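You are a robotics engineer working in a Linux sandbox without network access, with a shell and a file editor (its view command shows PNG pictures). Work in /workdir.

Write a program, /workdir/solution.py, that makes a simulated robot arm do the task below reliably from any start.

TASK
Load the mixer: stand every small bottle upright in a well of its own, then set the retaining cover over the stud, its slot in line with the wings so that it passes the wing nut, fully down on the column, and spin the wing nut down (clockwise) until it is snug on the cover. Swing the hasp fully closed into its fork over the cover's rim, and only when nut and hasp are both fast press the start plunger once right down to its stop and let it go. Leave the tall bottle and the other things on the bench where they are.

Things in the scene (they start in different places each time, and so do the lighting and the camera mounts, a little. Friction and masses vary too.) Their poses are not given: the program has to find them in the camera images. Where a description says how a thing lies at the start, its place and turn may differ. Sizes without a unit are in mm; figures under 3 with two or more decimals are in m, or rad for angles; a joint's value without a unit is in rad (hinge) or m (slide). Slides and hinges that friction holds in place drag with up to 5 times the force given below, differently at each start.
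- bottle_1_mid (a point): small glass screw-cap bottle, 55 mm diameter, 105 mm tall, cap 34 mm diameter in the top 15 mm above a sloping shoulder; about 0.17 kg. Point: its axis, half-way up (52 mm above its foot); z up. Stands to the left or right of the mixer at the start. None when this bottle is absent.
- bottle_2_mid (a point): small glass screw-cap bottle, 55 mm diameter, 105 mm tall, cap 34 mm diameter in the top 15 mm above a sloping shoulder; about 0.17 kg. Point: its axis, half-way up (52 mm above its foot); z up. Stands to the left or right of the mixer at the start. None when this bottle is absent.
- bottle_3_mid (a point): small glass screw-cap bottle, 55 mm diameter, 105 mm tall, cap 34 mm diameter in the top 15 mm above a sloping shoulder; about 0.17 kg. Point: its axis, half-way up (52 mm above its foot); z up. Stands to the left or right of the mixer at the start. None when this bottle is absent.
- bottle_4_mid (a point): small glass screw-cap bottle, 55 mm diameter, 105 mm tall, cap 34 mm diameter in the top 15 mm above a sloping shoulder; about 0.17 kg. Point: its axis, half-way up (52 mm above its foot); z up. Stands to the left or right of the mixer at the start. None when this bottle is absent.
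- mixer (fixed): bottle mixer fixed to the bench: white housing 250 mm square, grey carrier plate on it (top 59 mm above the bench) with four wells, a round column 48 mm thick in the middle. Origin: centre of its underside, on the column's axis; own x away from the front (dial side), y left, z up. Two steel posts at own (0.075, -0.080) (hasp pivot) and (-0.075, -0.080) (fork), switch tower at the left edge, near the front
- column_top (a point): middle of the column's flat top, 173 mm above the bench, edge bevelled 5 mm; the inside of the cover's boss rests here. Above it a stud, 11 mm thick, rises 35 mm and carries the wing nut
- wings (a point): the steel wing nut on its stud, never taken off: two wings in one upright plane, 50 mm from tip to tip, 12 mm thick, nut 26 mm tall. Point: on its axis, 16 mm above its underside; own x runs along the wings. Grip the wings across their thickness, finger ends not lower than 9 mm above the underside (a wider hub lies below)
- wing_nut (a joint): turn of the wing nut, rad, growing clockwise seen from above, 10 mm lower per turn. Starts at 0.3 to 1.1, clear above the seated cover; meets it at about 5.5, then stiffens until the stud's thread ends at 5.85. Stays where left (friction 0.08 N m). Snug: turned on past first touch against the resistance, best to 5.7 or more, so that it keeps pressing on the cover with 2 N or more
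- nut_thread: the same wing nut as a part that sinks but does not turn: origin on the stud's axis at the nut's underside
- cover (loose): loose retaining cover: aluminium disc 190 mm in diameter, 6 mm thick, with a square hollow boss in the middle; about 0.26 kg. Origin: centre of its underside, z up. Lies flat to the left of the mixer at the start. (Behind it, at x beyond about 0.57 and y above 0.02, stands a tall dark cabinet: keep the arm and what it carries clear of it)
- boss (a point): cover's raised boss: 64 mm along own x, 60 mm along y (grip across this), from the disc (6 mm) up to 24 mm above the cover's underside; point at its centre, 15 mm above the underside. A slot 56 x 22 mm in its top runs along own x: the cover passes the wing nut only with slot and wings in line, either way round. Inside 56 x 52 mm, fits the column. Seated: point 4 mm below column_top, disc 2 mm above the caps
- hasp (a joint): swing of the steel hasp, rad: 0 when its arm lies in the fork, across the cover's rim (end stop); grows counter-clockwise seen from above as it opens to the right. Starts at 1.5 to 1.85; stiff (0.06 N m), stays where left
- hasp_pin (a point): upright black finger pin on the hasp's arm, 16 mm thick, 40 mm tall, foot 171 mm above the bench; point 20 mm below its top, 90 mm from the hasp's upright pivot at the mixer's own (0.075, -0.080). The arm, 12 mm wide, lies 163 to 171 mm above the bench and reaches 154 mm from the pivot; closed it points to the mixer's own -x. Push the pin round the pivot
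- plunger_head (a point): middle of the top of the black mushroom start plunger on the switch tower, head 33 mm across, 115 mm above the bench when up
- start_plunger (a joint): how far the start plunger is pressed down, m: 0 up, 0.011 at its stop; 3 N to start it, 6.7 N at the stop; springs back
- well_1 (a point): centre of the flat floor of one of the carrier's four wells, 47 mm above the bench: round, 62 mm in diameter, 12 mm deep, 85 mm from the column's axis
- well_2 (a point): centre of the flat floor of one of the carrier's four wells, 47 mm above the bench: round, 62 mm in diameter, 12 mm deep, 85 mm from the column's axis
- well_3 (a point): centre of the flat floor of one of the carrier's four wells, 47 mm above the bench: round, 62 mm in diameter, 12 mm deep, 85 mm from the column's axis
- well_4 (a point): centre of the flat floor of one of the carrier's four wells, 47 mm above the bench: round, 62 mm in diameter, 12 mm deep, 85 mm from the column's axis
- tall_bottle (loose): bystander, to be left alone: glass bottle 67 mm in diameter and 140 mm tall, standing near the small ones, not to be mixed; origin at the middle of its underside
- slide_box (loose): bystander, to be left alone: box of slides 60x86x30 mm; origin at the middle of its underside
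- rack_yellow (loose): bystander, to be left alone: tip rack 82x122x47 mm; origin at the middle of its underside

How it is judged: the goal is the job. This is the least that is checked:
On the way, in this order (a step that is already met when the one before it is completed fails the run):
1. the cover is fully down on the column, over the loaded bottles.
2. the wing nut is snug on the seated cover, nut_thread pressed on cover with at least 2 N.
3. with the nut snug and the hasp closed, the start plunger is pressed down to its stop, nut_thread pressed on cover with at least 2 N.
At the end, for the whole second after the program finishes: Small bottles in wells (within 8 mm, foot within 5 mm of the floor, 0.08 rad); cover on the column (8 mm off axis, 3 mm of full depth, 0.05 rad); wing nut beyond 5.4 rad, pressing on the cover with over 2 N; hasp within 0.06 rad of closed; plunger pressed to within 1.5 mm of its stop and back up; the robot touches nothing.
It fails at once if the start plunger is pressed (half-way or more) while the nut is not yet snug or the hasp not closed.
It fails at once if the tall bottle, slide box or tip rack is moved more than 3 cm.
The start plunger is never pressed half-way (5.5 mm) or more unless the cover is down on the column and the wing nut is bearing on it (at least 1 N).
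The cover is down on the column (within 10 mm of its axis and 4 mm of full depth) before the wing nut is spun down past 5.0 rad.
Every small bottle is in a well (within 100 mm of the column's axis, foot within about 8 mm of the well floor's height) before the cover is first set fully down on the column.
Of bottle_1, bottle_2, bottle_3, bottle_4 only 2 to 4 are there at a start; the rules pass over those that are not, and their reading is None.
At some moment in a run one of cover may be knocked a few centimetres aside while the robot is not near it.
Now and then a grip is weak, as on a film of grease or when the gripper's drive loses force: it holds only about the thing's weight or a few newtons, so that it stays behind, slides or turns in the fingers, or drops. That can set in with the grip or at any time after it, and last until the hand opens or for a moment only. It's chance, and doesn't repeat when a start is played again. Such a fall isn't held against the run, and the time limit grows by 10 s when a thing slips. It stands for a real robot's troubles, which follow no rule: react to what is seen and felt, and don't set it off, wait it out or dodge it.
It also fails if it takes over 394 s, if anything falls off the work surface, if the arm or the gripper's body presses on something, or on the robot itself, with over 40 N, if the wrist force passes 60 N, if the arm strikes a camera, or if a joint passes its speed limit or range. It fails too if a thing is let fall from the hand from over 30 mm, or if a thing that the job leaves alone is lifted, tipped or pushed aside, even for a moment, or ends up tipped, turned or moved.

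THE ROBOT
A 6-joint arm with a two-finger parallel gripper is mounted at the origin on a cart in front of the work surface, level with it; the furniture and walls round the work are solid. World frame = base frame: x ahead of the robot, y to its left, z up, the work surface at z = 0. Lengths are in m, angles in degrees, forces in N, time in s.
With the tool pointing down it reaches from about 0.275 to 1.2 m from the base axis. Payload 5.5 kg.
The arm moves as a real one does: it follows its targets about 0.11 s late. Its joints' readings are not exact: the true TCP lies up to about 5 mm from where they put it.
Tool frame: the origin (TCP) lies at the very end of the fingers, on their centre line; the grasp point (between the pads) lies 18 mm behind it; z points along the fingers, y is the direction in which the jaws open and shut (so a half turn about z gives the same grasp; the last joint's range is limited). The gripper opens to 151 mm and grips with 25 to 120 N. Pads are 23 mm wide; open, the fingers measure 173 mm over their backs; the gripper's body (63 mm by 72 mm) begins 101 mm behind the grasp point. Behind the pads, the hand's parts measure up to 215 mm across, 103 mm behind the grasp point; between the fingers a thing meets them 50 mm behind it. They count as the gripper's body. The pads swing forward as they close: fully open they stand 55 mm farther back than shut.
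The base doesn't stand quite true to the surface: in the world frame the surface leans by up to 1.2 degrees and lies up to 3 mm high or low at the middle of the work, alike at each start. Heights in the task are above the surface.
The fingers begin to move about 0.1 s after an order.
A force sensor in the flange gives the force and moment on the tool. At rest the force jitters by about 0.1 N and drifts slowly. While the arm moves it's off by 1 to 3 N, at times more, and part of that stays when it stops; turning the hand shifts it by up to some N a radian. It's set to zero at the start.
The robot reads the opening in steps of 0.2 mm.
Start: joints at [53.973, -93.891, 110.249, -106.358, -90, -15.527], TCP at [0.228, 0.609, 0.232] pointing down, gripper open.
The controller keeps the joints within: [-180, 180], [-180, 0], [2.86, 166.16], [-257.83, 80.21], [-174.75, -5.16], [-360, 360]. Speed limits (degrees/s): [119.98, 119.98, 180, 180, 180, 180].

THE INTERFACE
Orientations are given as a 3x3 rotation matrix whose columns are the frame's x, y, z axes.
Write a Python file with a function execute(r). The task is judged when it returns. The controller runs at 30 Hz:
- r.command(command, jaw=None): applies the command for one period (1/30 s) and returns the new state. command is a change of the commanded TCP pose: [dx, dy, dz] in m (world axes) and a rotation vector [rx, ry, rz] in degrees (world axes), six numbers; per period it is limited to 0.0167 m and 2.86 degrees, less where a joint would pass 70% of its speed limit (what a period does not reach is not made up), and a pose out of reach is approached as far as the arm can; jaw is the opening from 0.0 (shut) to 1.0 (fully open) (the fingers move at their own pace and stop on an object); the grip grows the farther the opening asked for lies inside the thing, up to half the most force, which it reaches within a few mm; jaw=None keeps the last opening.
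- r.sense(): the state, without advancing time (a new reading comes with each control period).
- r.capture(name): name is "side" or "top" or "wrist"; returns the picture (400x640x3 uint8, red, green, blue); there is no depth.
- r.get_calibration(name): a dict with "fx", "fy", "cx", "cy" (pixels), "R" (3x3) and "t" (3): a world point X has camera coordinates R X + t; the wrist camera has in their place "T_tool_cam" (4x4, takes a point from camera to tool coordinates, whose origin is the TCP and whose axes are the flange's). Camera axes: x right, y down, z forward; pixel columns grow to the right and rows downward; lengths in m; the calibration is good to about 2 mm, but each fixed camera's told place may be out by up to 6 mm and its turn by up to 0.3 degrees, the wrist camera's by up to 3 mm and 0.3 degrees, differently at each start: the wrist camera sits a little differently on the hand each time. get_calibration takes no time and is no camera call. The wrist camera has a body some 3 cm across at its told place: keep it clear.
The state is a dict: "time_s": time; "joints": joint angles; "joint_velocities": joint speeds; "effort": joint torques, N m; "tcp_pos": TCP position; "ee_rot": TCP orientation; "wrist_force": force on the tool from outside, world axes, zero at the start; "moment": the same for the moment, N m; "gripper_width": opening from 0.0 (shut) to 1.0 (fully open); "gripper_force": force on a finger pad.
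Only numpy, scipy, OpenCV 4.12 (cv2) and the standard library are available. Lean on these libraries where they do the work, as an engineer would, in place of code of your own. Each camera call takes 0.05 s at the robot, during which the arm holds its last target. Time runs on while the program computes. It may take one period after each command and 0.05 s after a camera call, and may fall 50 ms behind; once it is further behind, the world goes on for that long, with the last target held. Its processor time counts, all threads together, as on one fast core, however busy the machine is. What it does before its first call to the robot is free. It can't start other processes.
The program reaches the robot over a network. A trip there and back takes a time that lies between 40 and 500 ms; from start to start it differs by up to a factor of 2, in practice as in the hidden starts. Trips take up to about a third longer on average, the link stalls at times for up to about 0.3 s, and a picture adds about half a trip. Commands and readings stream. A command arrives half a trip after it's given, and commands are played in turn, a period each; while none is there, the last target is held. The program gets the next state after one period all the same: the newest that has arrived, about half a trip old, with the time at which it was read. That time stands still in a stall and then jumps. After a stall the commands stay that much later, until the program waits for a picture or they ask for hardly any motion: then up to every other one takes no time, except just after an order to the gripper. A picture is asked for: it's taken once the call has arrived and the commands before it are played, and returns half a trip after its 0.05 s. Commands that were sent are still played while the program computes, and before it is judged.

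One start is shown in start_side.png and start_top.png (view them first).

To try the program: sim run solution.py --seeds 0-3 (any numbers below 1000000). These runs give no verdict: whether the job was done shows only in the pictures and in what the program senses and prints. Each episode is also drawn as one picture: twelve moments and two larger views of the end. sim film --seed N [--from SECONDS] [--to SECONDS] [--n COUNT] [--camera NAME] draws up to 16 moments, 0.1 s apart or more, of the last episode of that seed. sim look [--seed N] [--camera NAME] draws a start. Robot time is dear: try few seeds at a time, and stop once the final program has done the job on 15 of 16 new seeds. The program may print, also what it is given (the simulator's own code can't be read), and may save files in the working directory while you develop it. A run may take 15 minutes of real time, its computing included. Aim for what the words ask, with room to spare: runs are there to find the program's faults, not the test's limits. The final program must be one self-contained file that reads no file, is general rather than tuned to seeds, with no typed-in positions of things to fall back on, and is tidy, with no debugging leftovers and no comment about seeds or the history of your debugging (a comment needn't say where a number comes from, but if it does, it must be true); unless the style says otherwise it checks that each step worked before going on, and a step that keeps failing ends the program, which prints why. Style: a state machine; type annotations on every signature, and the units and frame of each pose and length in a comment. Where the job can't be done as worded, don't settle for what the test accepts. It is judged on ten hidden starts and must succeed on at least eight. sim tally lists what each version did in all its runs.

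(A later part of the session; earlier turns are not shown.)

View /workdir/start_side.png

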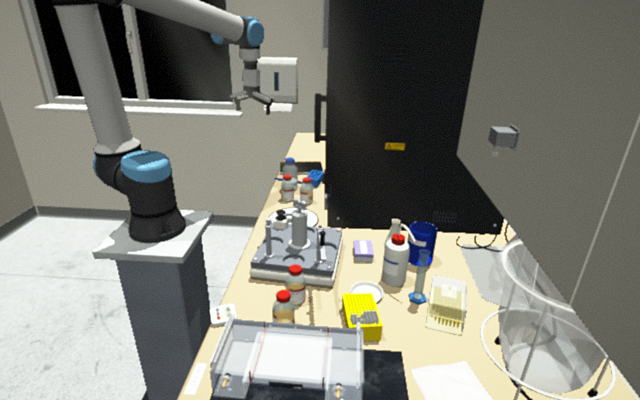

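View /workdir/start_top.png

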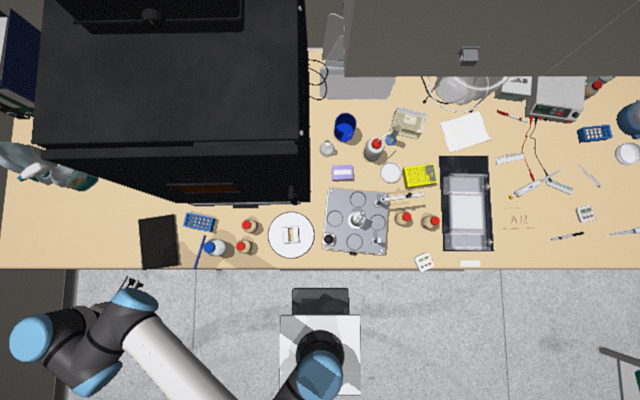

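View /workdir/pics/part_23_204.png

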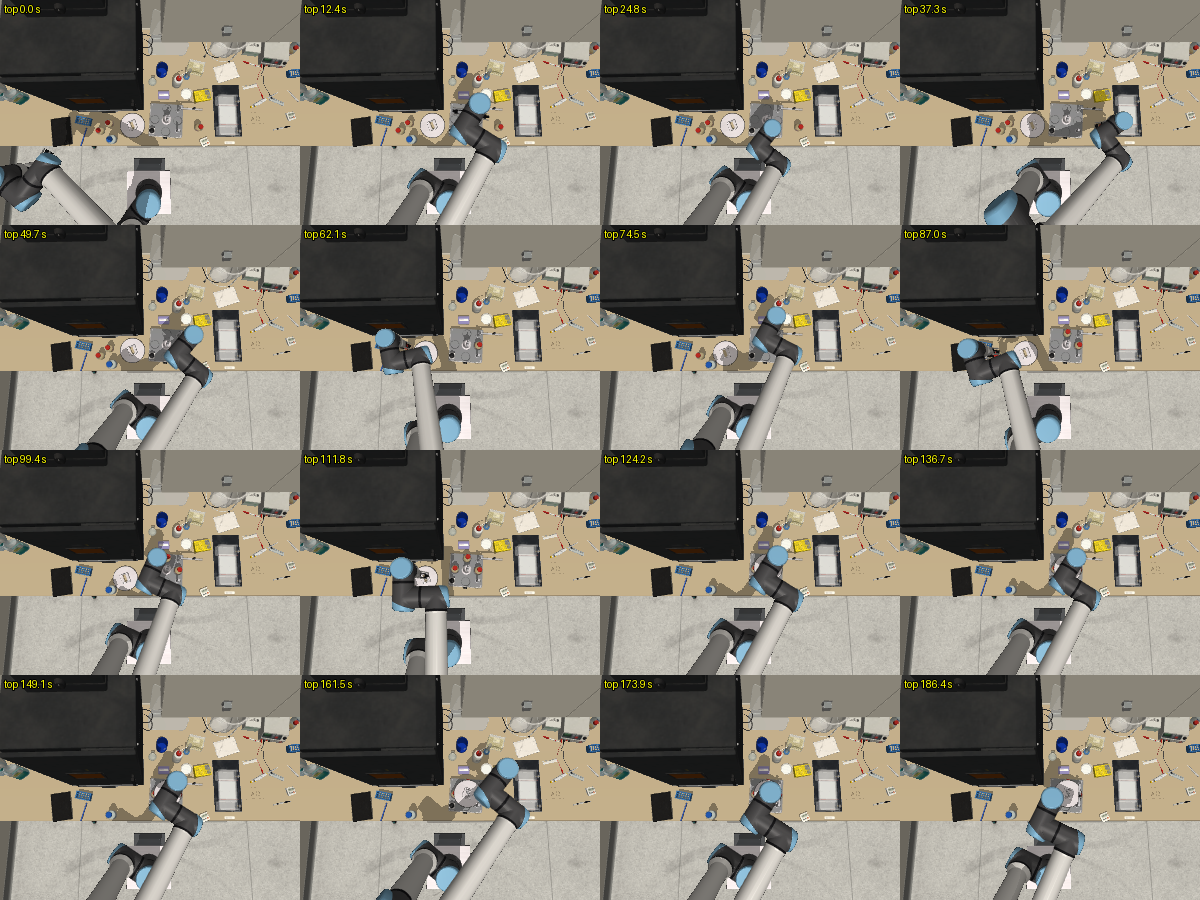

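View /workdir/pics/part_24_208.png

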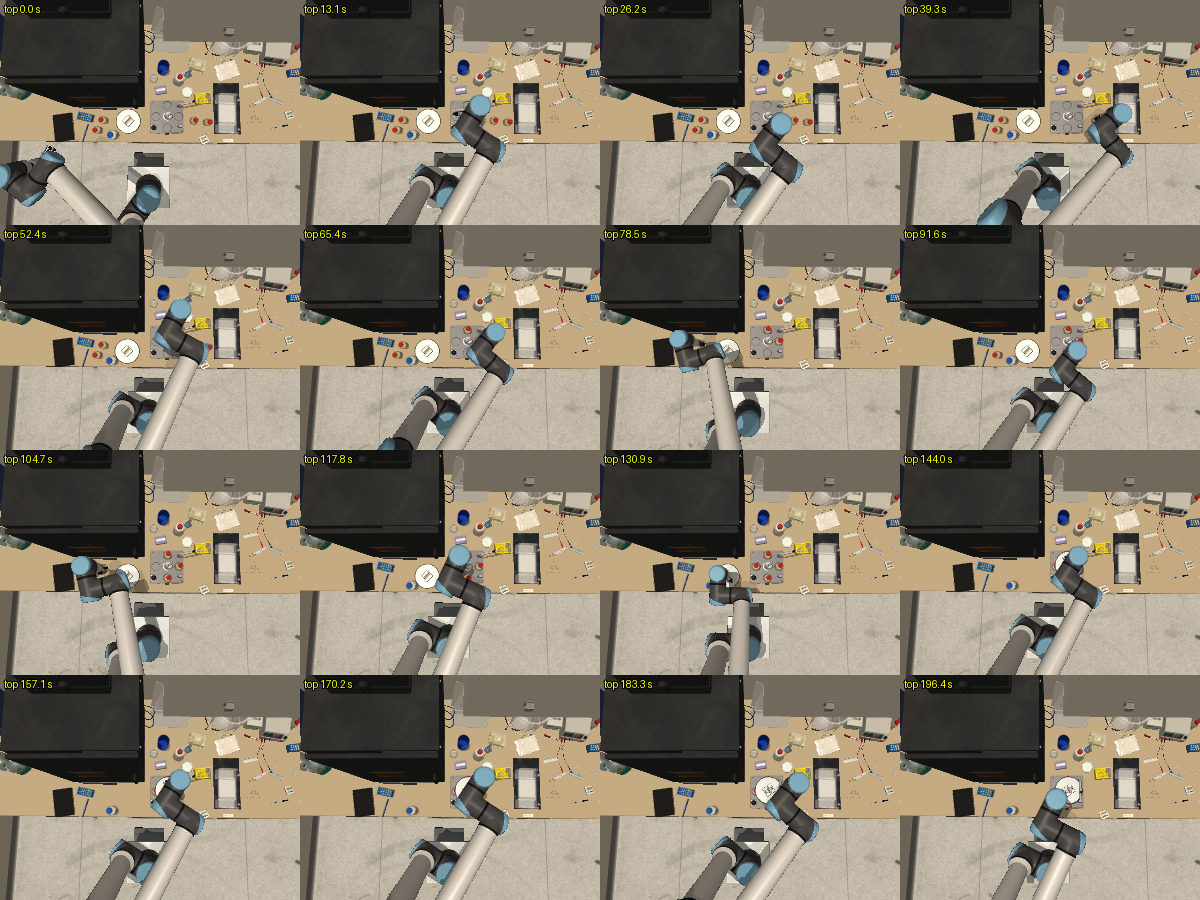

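```bash
cd /workdir && cat > dev/track.py <<'EOF'
import subprocess,re,sys,cv2,numpy as np
s=sys.argv[1]; ts=[float(x) for x in sys.argv[2:]]; crops=[]
for a,b in zip(ts[::2],ts[1::2]):
    o=subprocess.run(f'sim film --seed {s} --camera top --n 2 --from {a} --to {b}',shell=True,capture_output=True,text=True).stdout
    im=cv2.imread(re.search(r'/workdir/pics/\S+png',o).group(0))
    for t,f in ((a,im[:,:600]),(b,im[:,600:])):
        r=f[255:290,200:245].astype(float); m=np.clip(r[...,0]-r[...,2]-40,0,30)
        y,x=np.mgrid[:35,:45]
        print(s,t,'cap px',np.round([(m*x).sum()/max(m.sum(),1),(m*y).sum()/max(m.sum(),1)],2),int(m.sum()/30))
        c=cv2.resize(f[200:310,170:320],None,fx=2.6,fy=2.6,interpolation=cv2.INTER_CUBIC); cv2.putText(c,f'{t}',(4,20),0,0.7,(0,255,255),2); crops.append(c)
while len(crops)%4: crops.append(crops[0]*0)
cv2.imwrite(f'/tmp/t{s}.png',np.vstack([np.hstack(crops[i:i+4]) for i in range(0,len(crops),4)]))
EOF
python3 dev/track.py 204 0 30 45 52 56 68 75 98 105 125 150 186; python3 dev/track.py 208 0 13 26 30 39 52 65 90 112 121 142 196
```

View /tmp/t204.png

View /tmp/t208.png

```text
204 0.0 cap px [18.01 23.25] 117
204 30.0 cap px [18.04 23.22] 119
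204 45.0 cap px [18.04 23.22] 119
204 52.0 cap px [18.04 23.22] 119
204 56.0 cap px [11.4   0.64] 35
204 68.0 cap px [17.   24.26] 119
204 75.0 cap px [17.   24.26] 119
204 98.0 cap px [17.   24.26] 119
204 105.0 cap px [17.   24.26] 119
204 125.0 cap px [17.   24.26] 119
204 150.0 cap px [17.   24.26] 119
204 186.0 cap px [17.   24.26] 119
208 0.0 cap px [19.56 14.58] 110
208 13.0 cap px [19.56 14.58] 110
208 26.0 cap px [19.56 14.58] 110
208 30.0 cap px [19.56 14.58] 110
208 39.0 cap px [19.56 14.58] 110
208 52.0 cap px [17.72 16.09] 108
208 65.0 cap px [17.72 16.09] 108
208 90.0 cap px [17.72 16.09] 108
208 112.0 cap px [17.72 16.09] 108
208 121.0 cap px [17.72 16.08] 108
208 142.0 cap px [17.72 16.09] 108
208 196.0 cap px [17.72 16.09] 108
```

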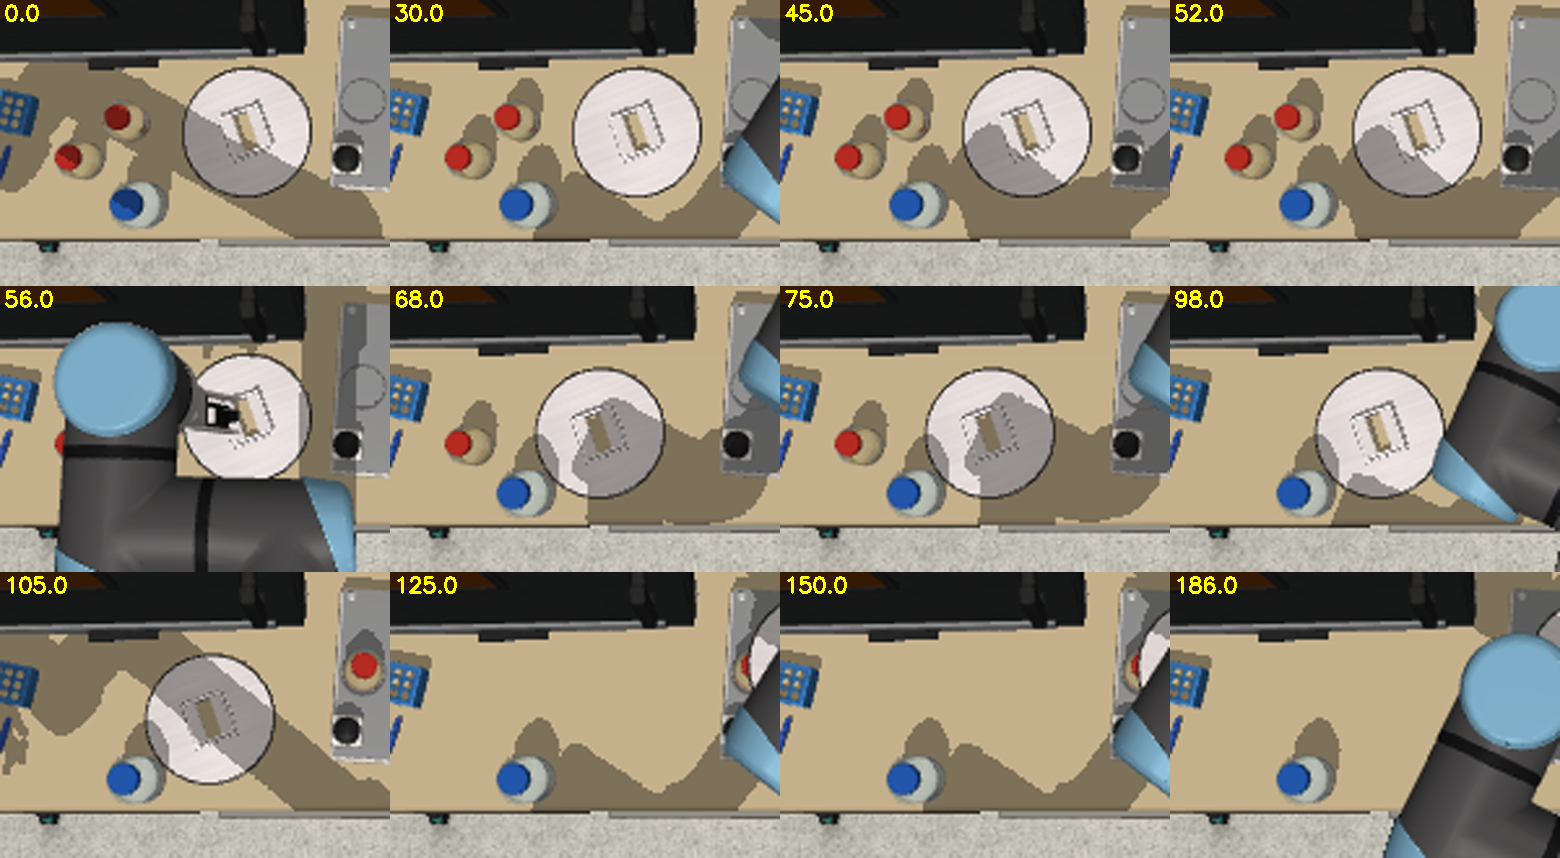

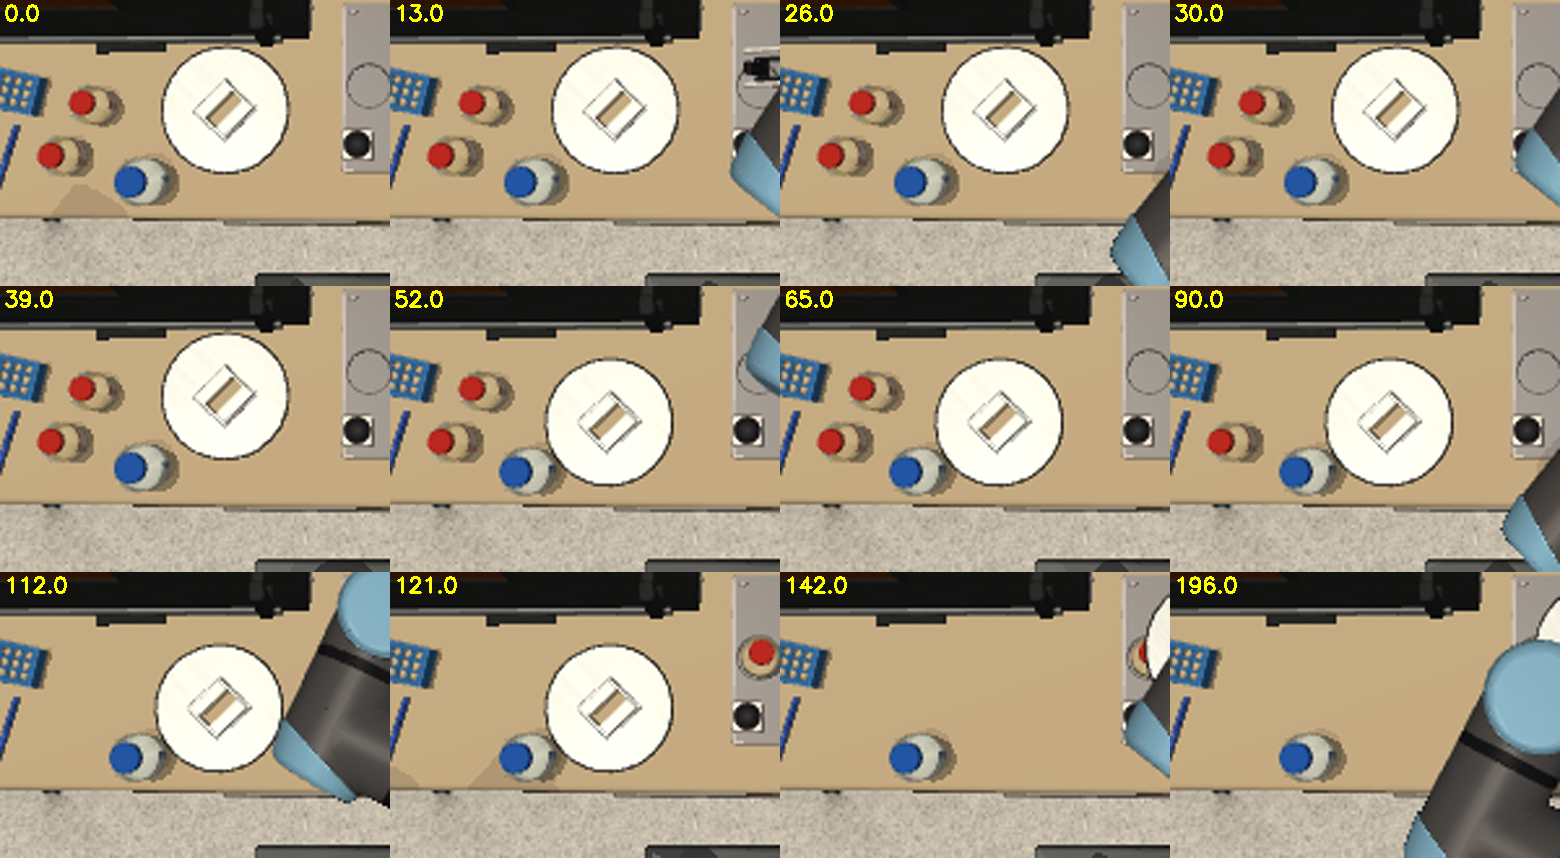

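```bash
cd /workdir && python3 dev/track.py 204 62 63 64 64.5 65 65.5 66 66.5 67 67.3 67.6 68; sim film --seed 204 --camera side --from 61 --to 68.5 --n 16; sim tally | tail -25
```

View /tmp/t204.png

```text
204 62.0 cap px [0. 0.] 0
204 63.0 cap px [0. 0.] 0
204 64.0 cap px [29.55  9.5 ] 269
204 64.5 cap px [17.08 24.29] 119
204 65.0 cap px [17.   24.26] 119
204 65.5 cap px [17.   24.26] 119
204 66.0 cap px [17.   24.26] 119
204 66.5 cap px [17.   24.26] 119
204 67.0 cap px [17.   24.26] 119
204 67.3 cap px [17.   24.26] 119
204 67.6 cap px [17.   24.26] 119
204 68.0 cap px [17.   24.26] 119
picture: /workdir/pics/part_43_204.png
versions 1-26: 26 runs
version 27, dev/r8.py: 1 runs, on seeds 8; peak wrist force 22 N, highest fall 8 mm, largest shift of a thing to be left alone 0 mm
version 28, dev/r8.py: 1 runs, on seeds 8; peak wrist force 21 N, highest fall 18 mm, largest shift of a thing to be left alone 0 mm
version 29, dev/r4.py: 1 runs, on seeds 4; peak wrist force 23 N, highest fall 1 mm, largest shift of a thing to be left alone 0 mm
version 30, dev/r8.py: 1 runs, on seeds 8; peak wrist force 22 N, highest fall 9 mm, largest shift of a thing to be left alone 0 mm
version 31, dev/r11.py: 1 runs, on seeds 11; peak wrist force 25 N, highest fall 0 mm, largest shift of a thing to be left alone 0 mm
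version 32, dev/r12.py: 1 runs, on seeds 12; peak wrist force 24 N, highest fall 0 mm, largest shift of a thing to be left alone 0 mm
version 33, dev/r10.py: 1 runs, on seeds 10; peak wrist force 24 N, highest fall 0 mm, largest shift of a thing to be left alone 0 mm
version 34, dev/r129.py: 1 runs, on seeds 129; peak wrist force 25 N, highest fall 0 mm, largest shift of a thing to be left alone 0 mm
version 35, dev/r107.py: 1 runs, on seeds 107; peak wrist force 25 N, highest fall 0 mm, largest shift of a thing to be left alone 0 mm
version 36, dev/r102.py: 1 runs, on seeds 102; peak wrist force 24 N, highest fall 0 mm, largest shift of a thing to be left alone 0 mm
version 37, dev/r154.py: 1 runs, on seeds 154; peak wrist force 24 N, highest fall 0 mm, largest shift of a thing to be left alone 0 mm
version 38, solution.py as it stands: 16 runs, on seeds 200-215; peak wrist force 25 N, highest fall 159 mm, largest shift of a thing to be left alone 8 mm
```

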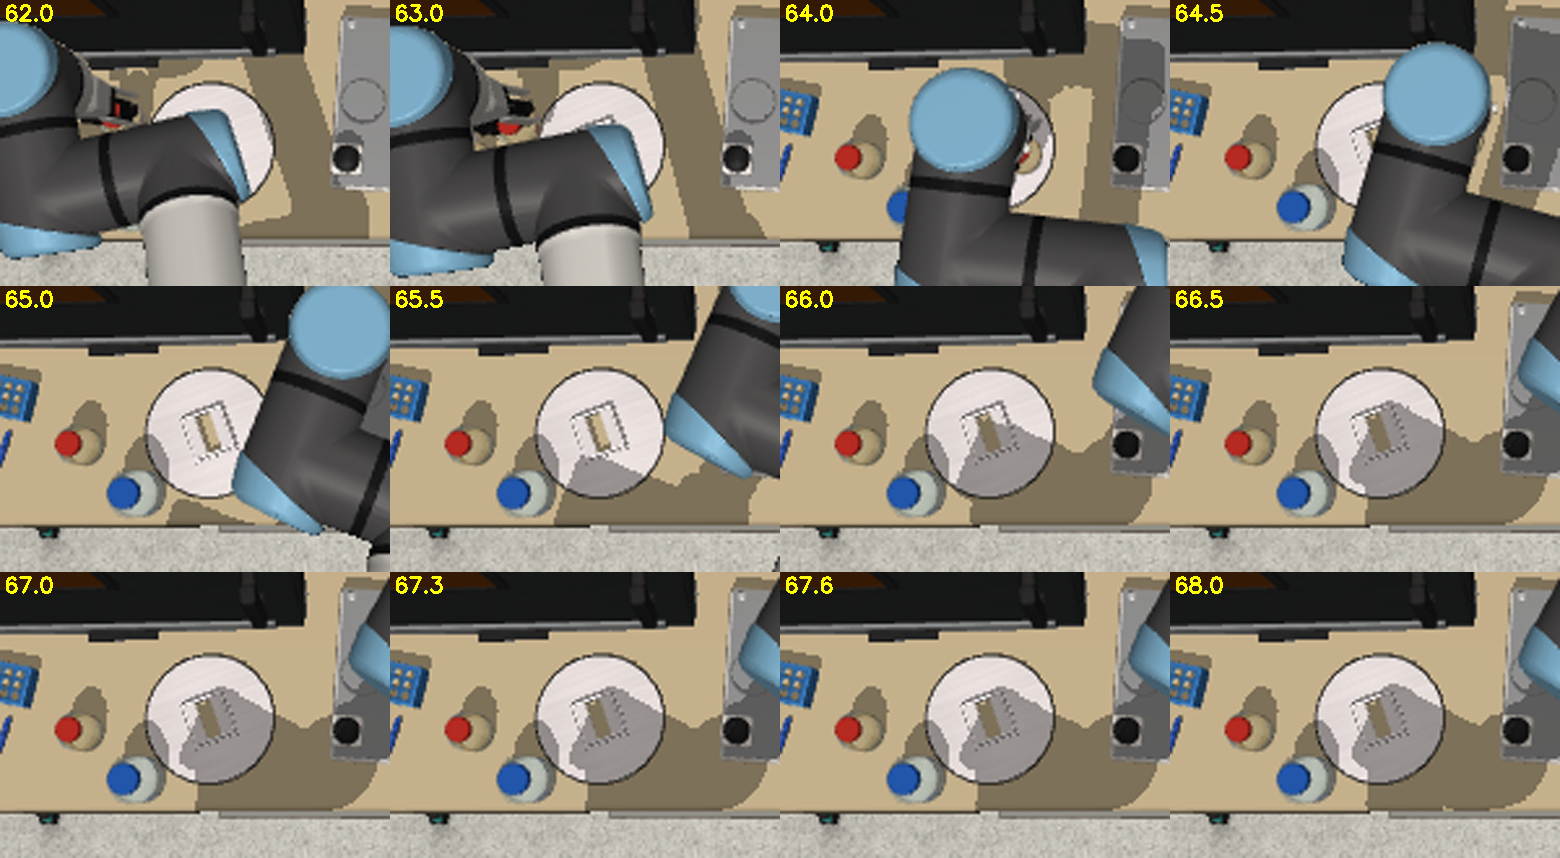

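```bash
cd /workdir && python3 dev/track.py 204 56 56.5 57 57.5 58 58.5 59 59.5 60 60.5 61 61.5 >/dev/null; grep -A2 -B1 failed dev/final/20[0239].txt dev/final/207.txt; sim film --seed 202 --camera side --from 96.2 --to 99.2 --n 12; sim film --seed 209 --camera side --from 115.2 --to 119.6 --n 12; sim film --seed 204 --camera wrist --from 56 --to 61.5 --n 12
```

View /tmp/t204.png

```text
dev/final/200.txt-      34.5 s  PICK_BOTTLE
dev/final/200.txt:              failed: no firm grip on the bottle
dev/final/200.txt-      42.7 s  COUNT_BOTTLES
dev/final/200.txt-      48.9 s  PICK_BOTTLE
--
dev/final/202.txt-      96.4 s  PLACE_COVER
dev/final/202.txt:              failed: the cover has slipped
dev/final/202.txt-      98.6 s  SEEK_COVER
dev/final/202.txt-     103.0 s  PICK_COVER
--
dev/final/203.txt-      38.4 s  PLACE_BOTTLE
dev/final/203.txt:              failed: the bottle has slipped
dev/final/203.txt-      39.5 s  COUNT_BOTTLES
dev/final/203.txt-      45.8 s  PICK_BOTTLE
--
dev/final/209.txt-     115.4 s  PLACE_COVER
dev/final/209.txt:              failed: the cover has slipped
dev/final/209.txt-     116.6 s  SEEK_COVER
dev/final/209.txt-     120.7 s  PICK_COVER
--
dev/final/207.txt-      83.5 s  PLACE_BOTTLE
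dev/final/207.txt:              failed: the bottle has slipped
dev/final/207.txt-      84.7 s  COUNT_BOTTLES
dev/final/207.txt-      88.6 s  PICK_BOTTLE
picture: /workdir/pics/part_50_202.png
picture: /workdir/pics/part_51_209.png
picture: /workdir/pics/part_52_204.png
```

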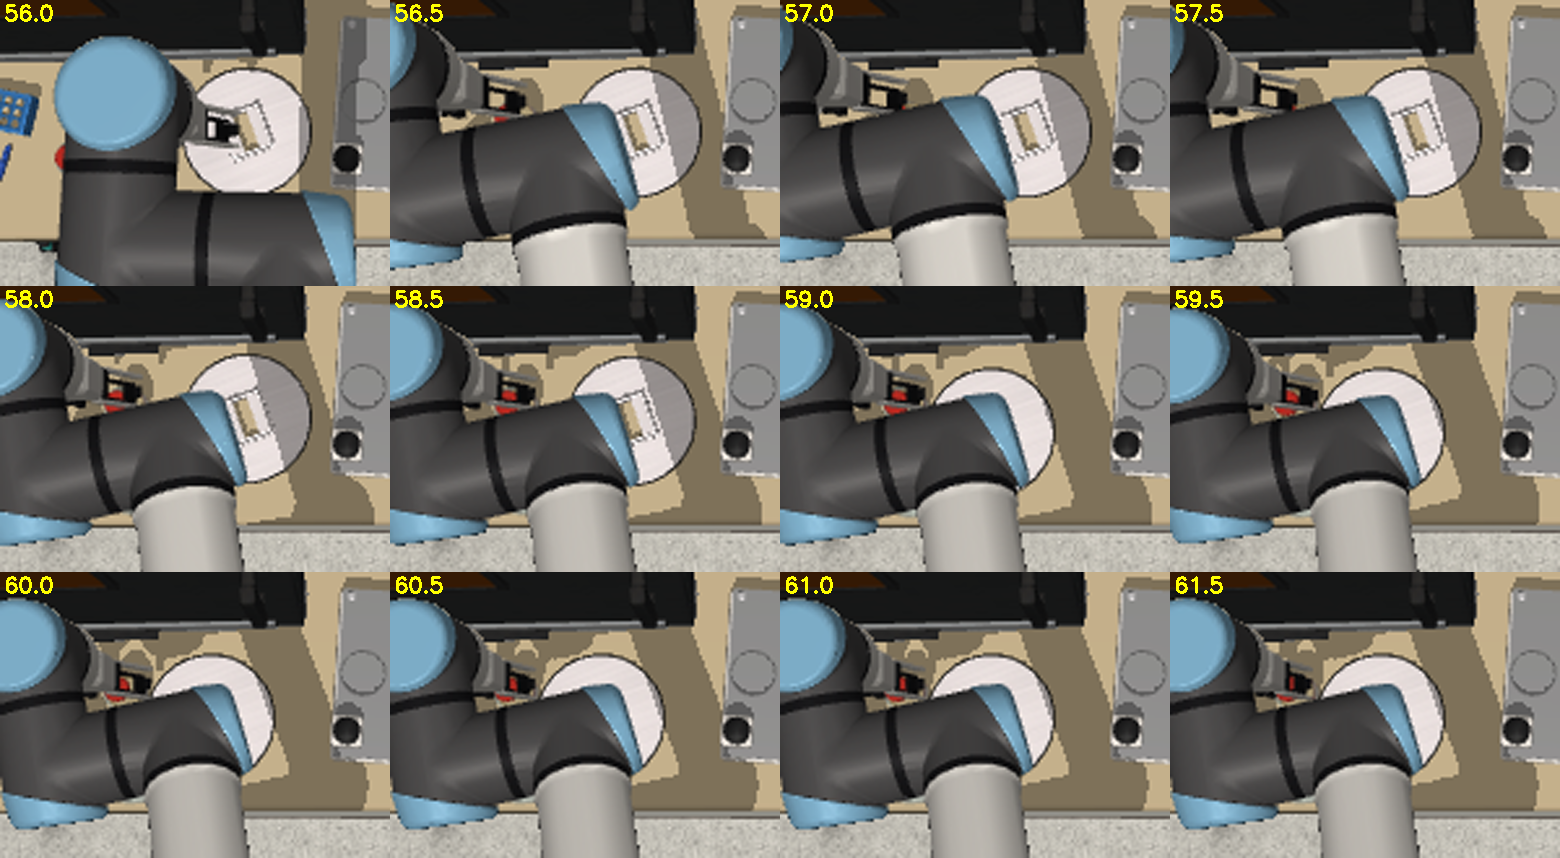

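View /workdir/pics/part_50_202.png

View /workdir/pics/part_51_209.png

```bash
cd /workdir && sim film --seed 202 --camera wrist --from 96.4 --to 98.6 --n 12; md5sum solution.py; awk 'length>100' solution.py | wc -l; grep -n "open(\|^import\|^from" solution.py
```

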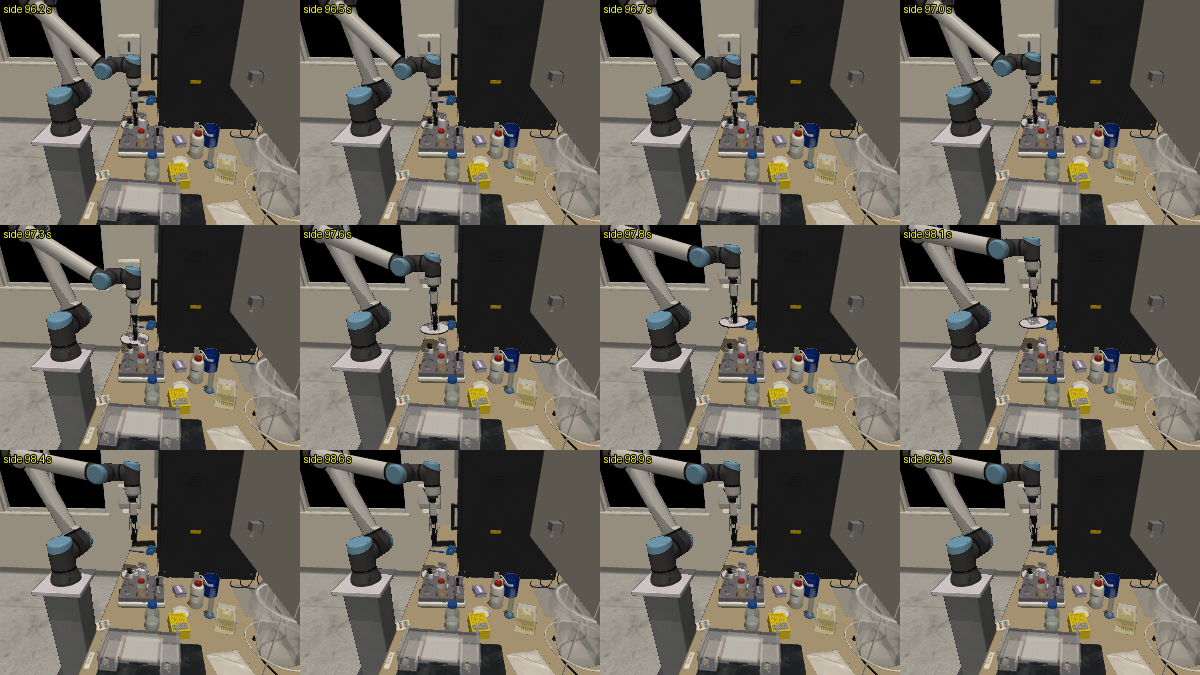

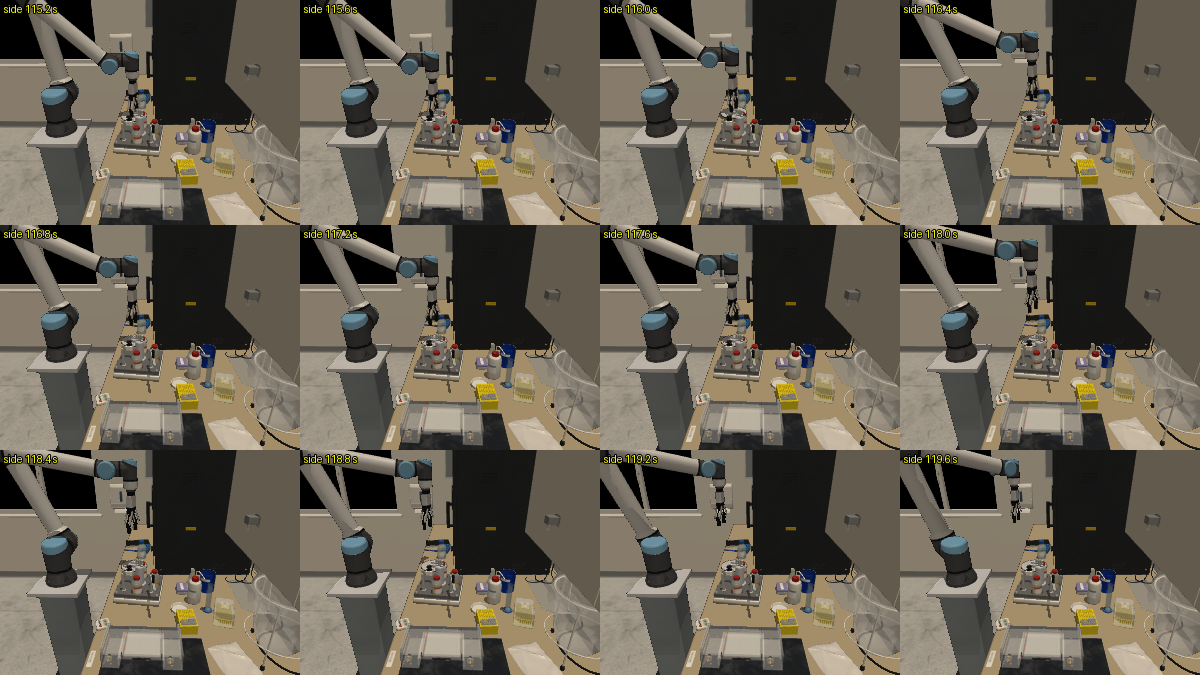

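```text
picture: /workdir/pics/part_53_202.png
982f4b51523f3a337f186cb18a64d870  solution.py
0
13:from __future__ import annotations
15:from collections import Counter
16:from dataclasses import dataclass, replace
17:from enum import Enum, auto
18:from typing import Any, Callable, Sequence
20:import cv2
21:import numpy as np
22:from scipy import ndimage, sparse
23:from scipy.optimize import least_squares
24:from scipy.sparse.csgraph import dijkstra
25:from scipy.spatial.distance import cdist
26:from scipy.spatial.transform import Rotation
```

View /workdir/pics/part_53_202.png

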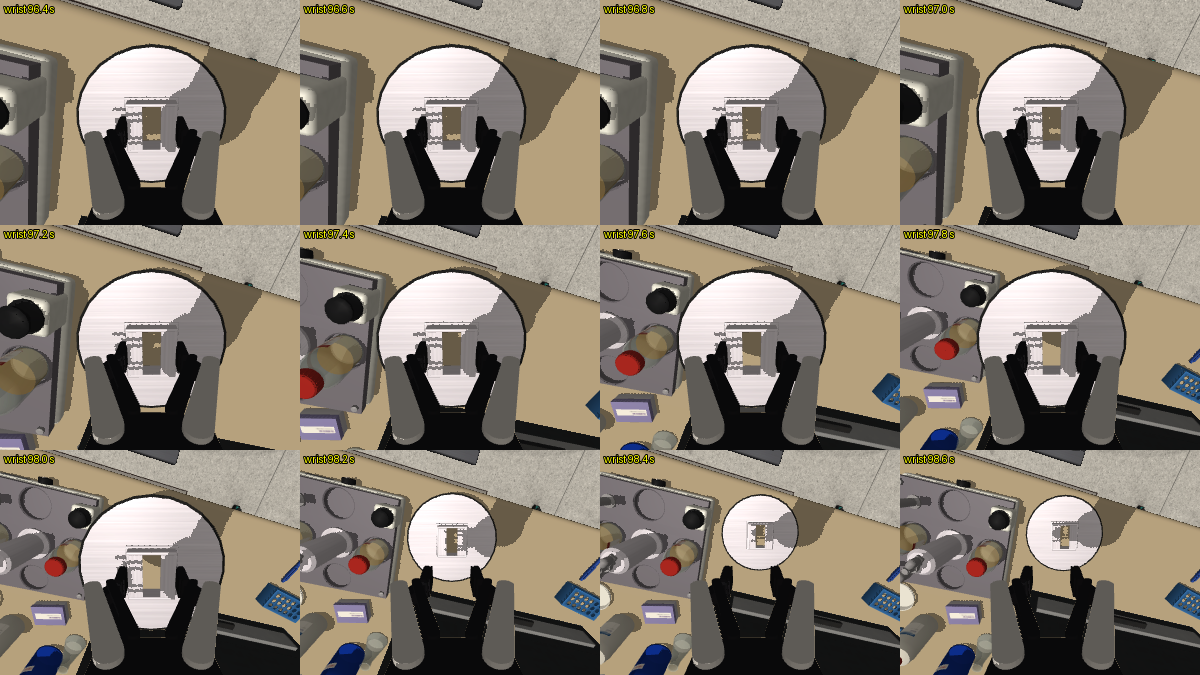

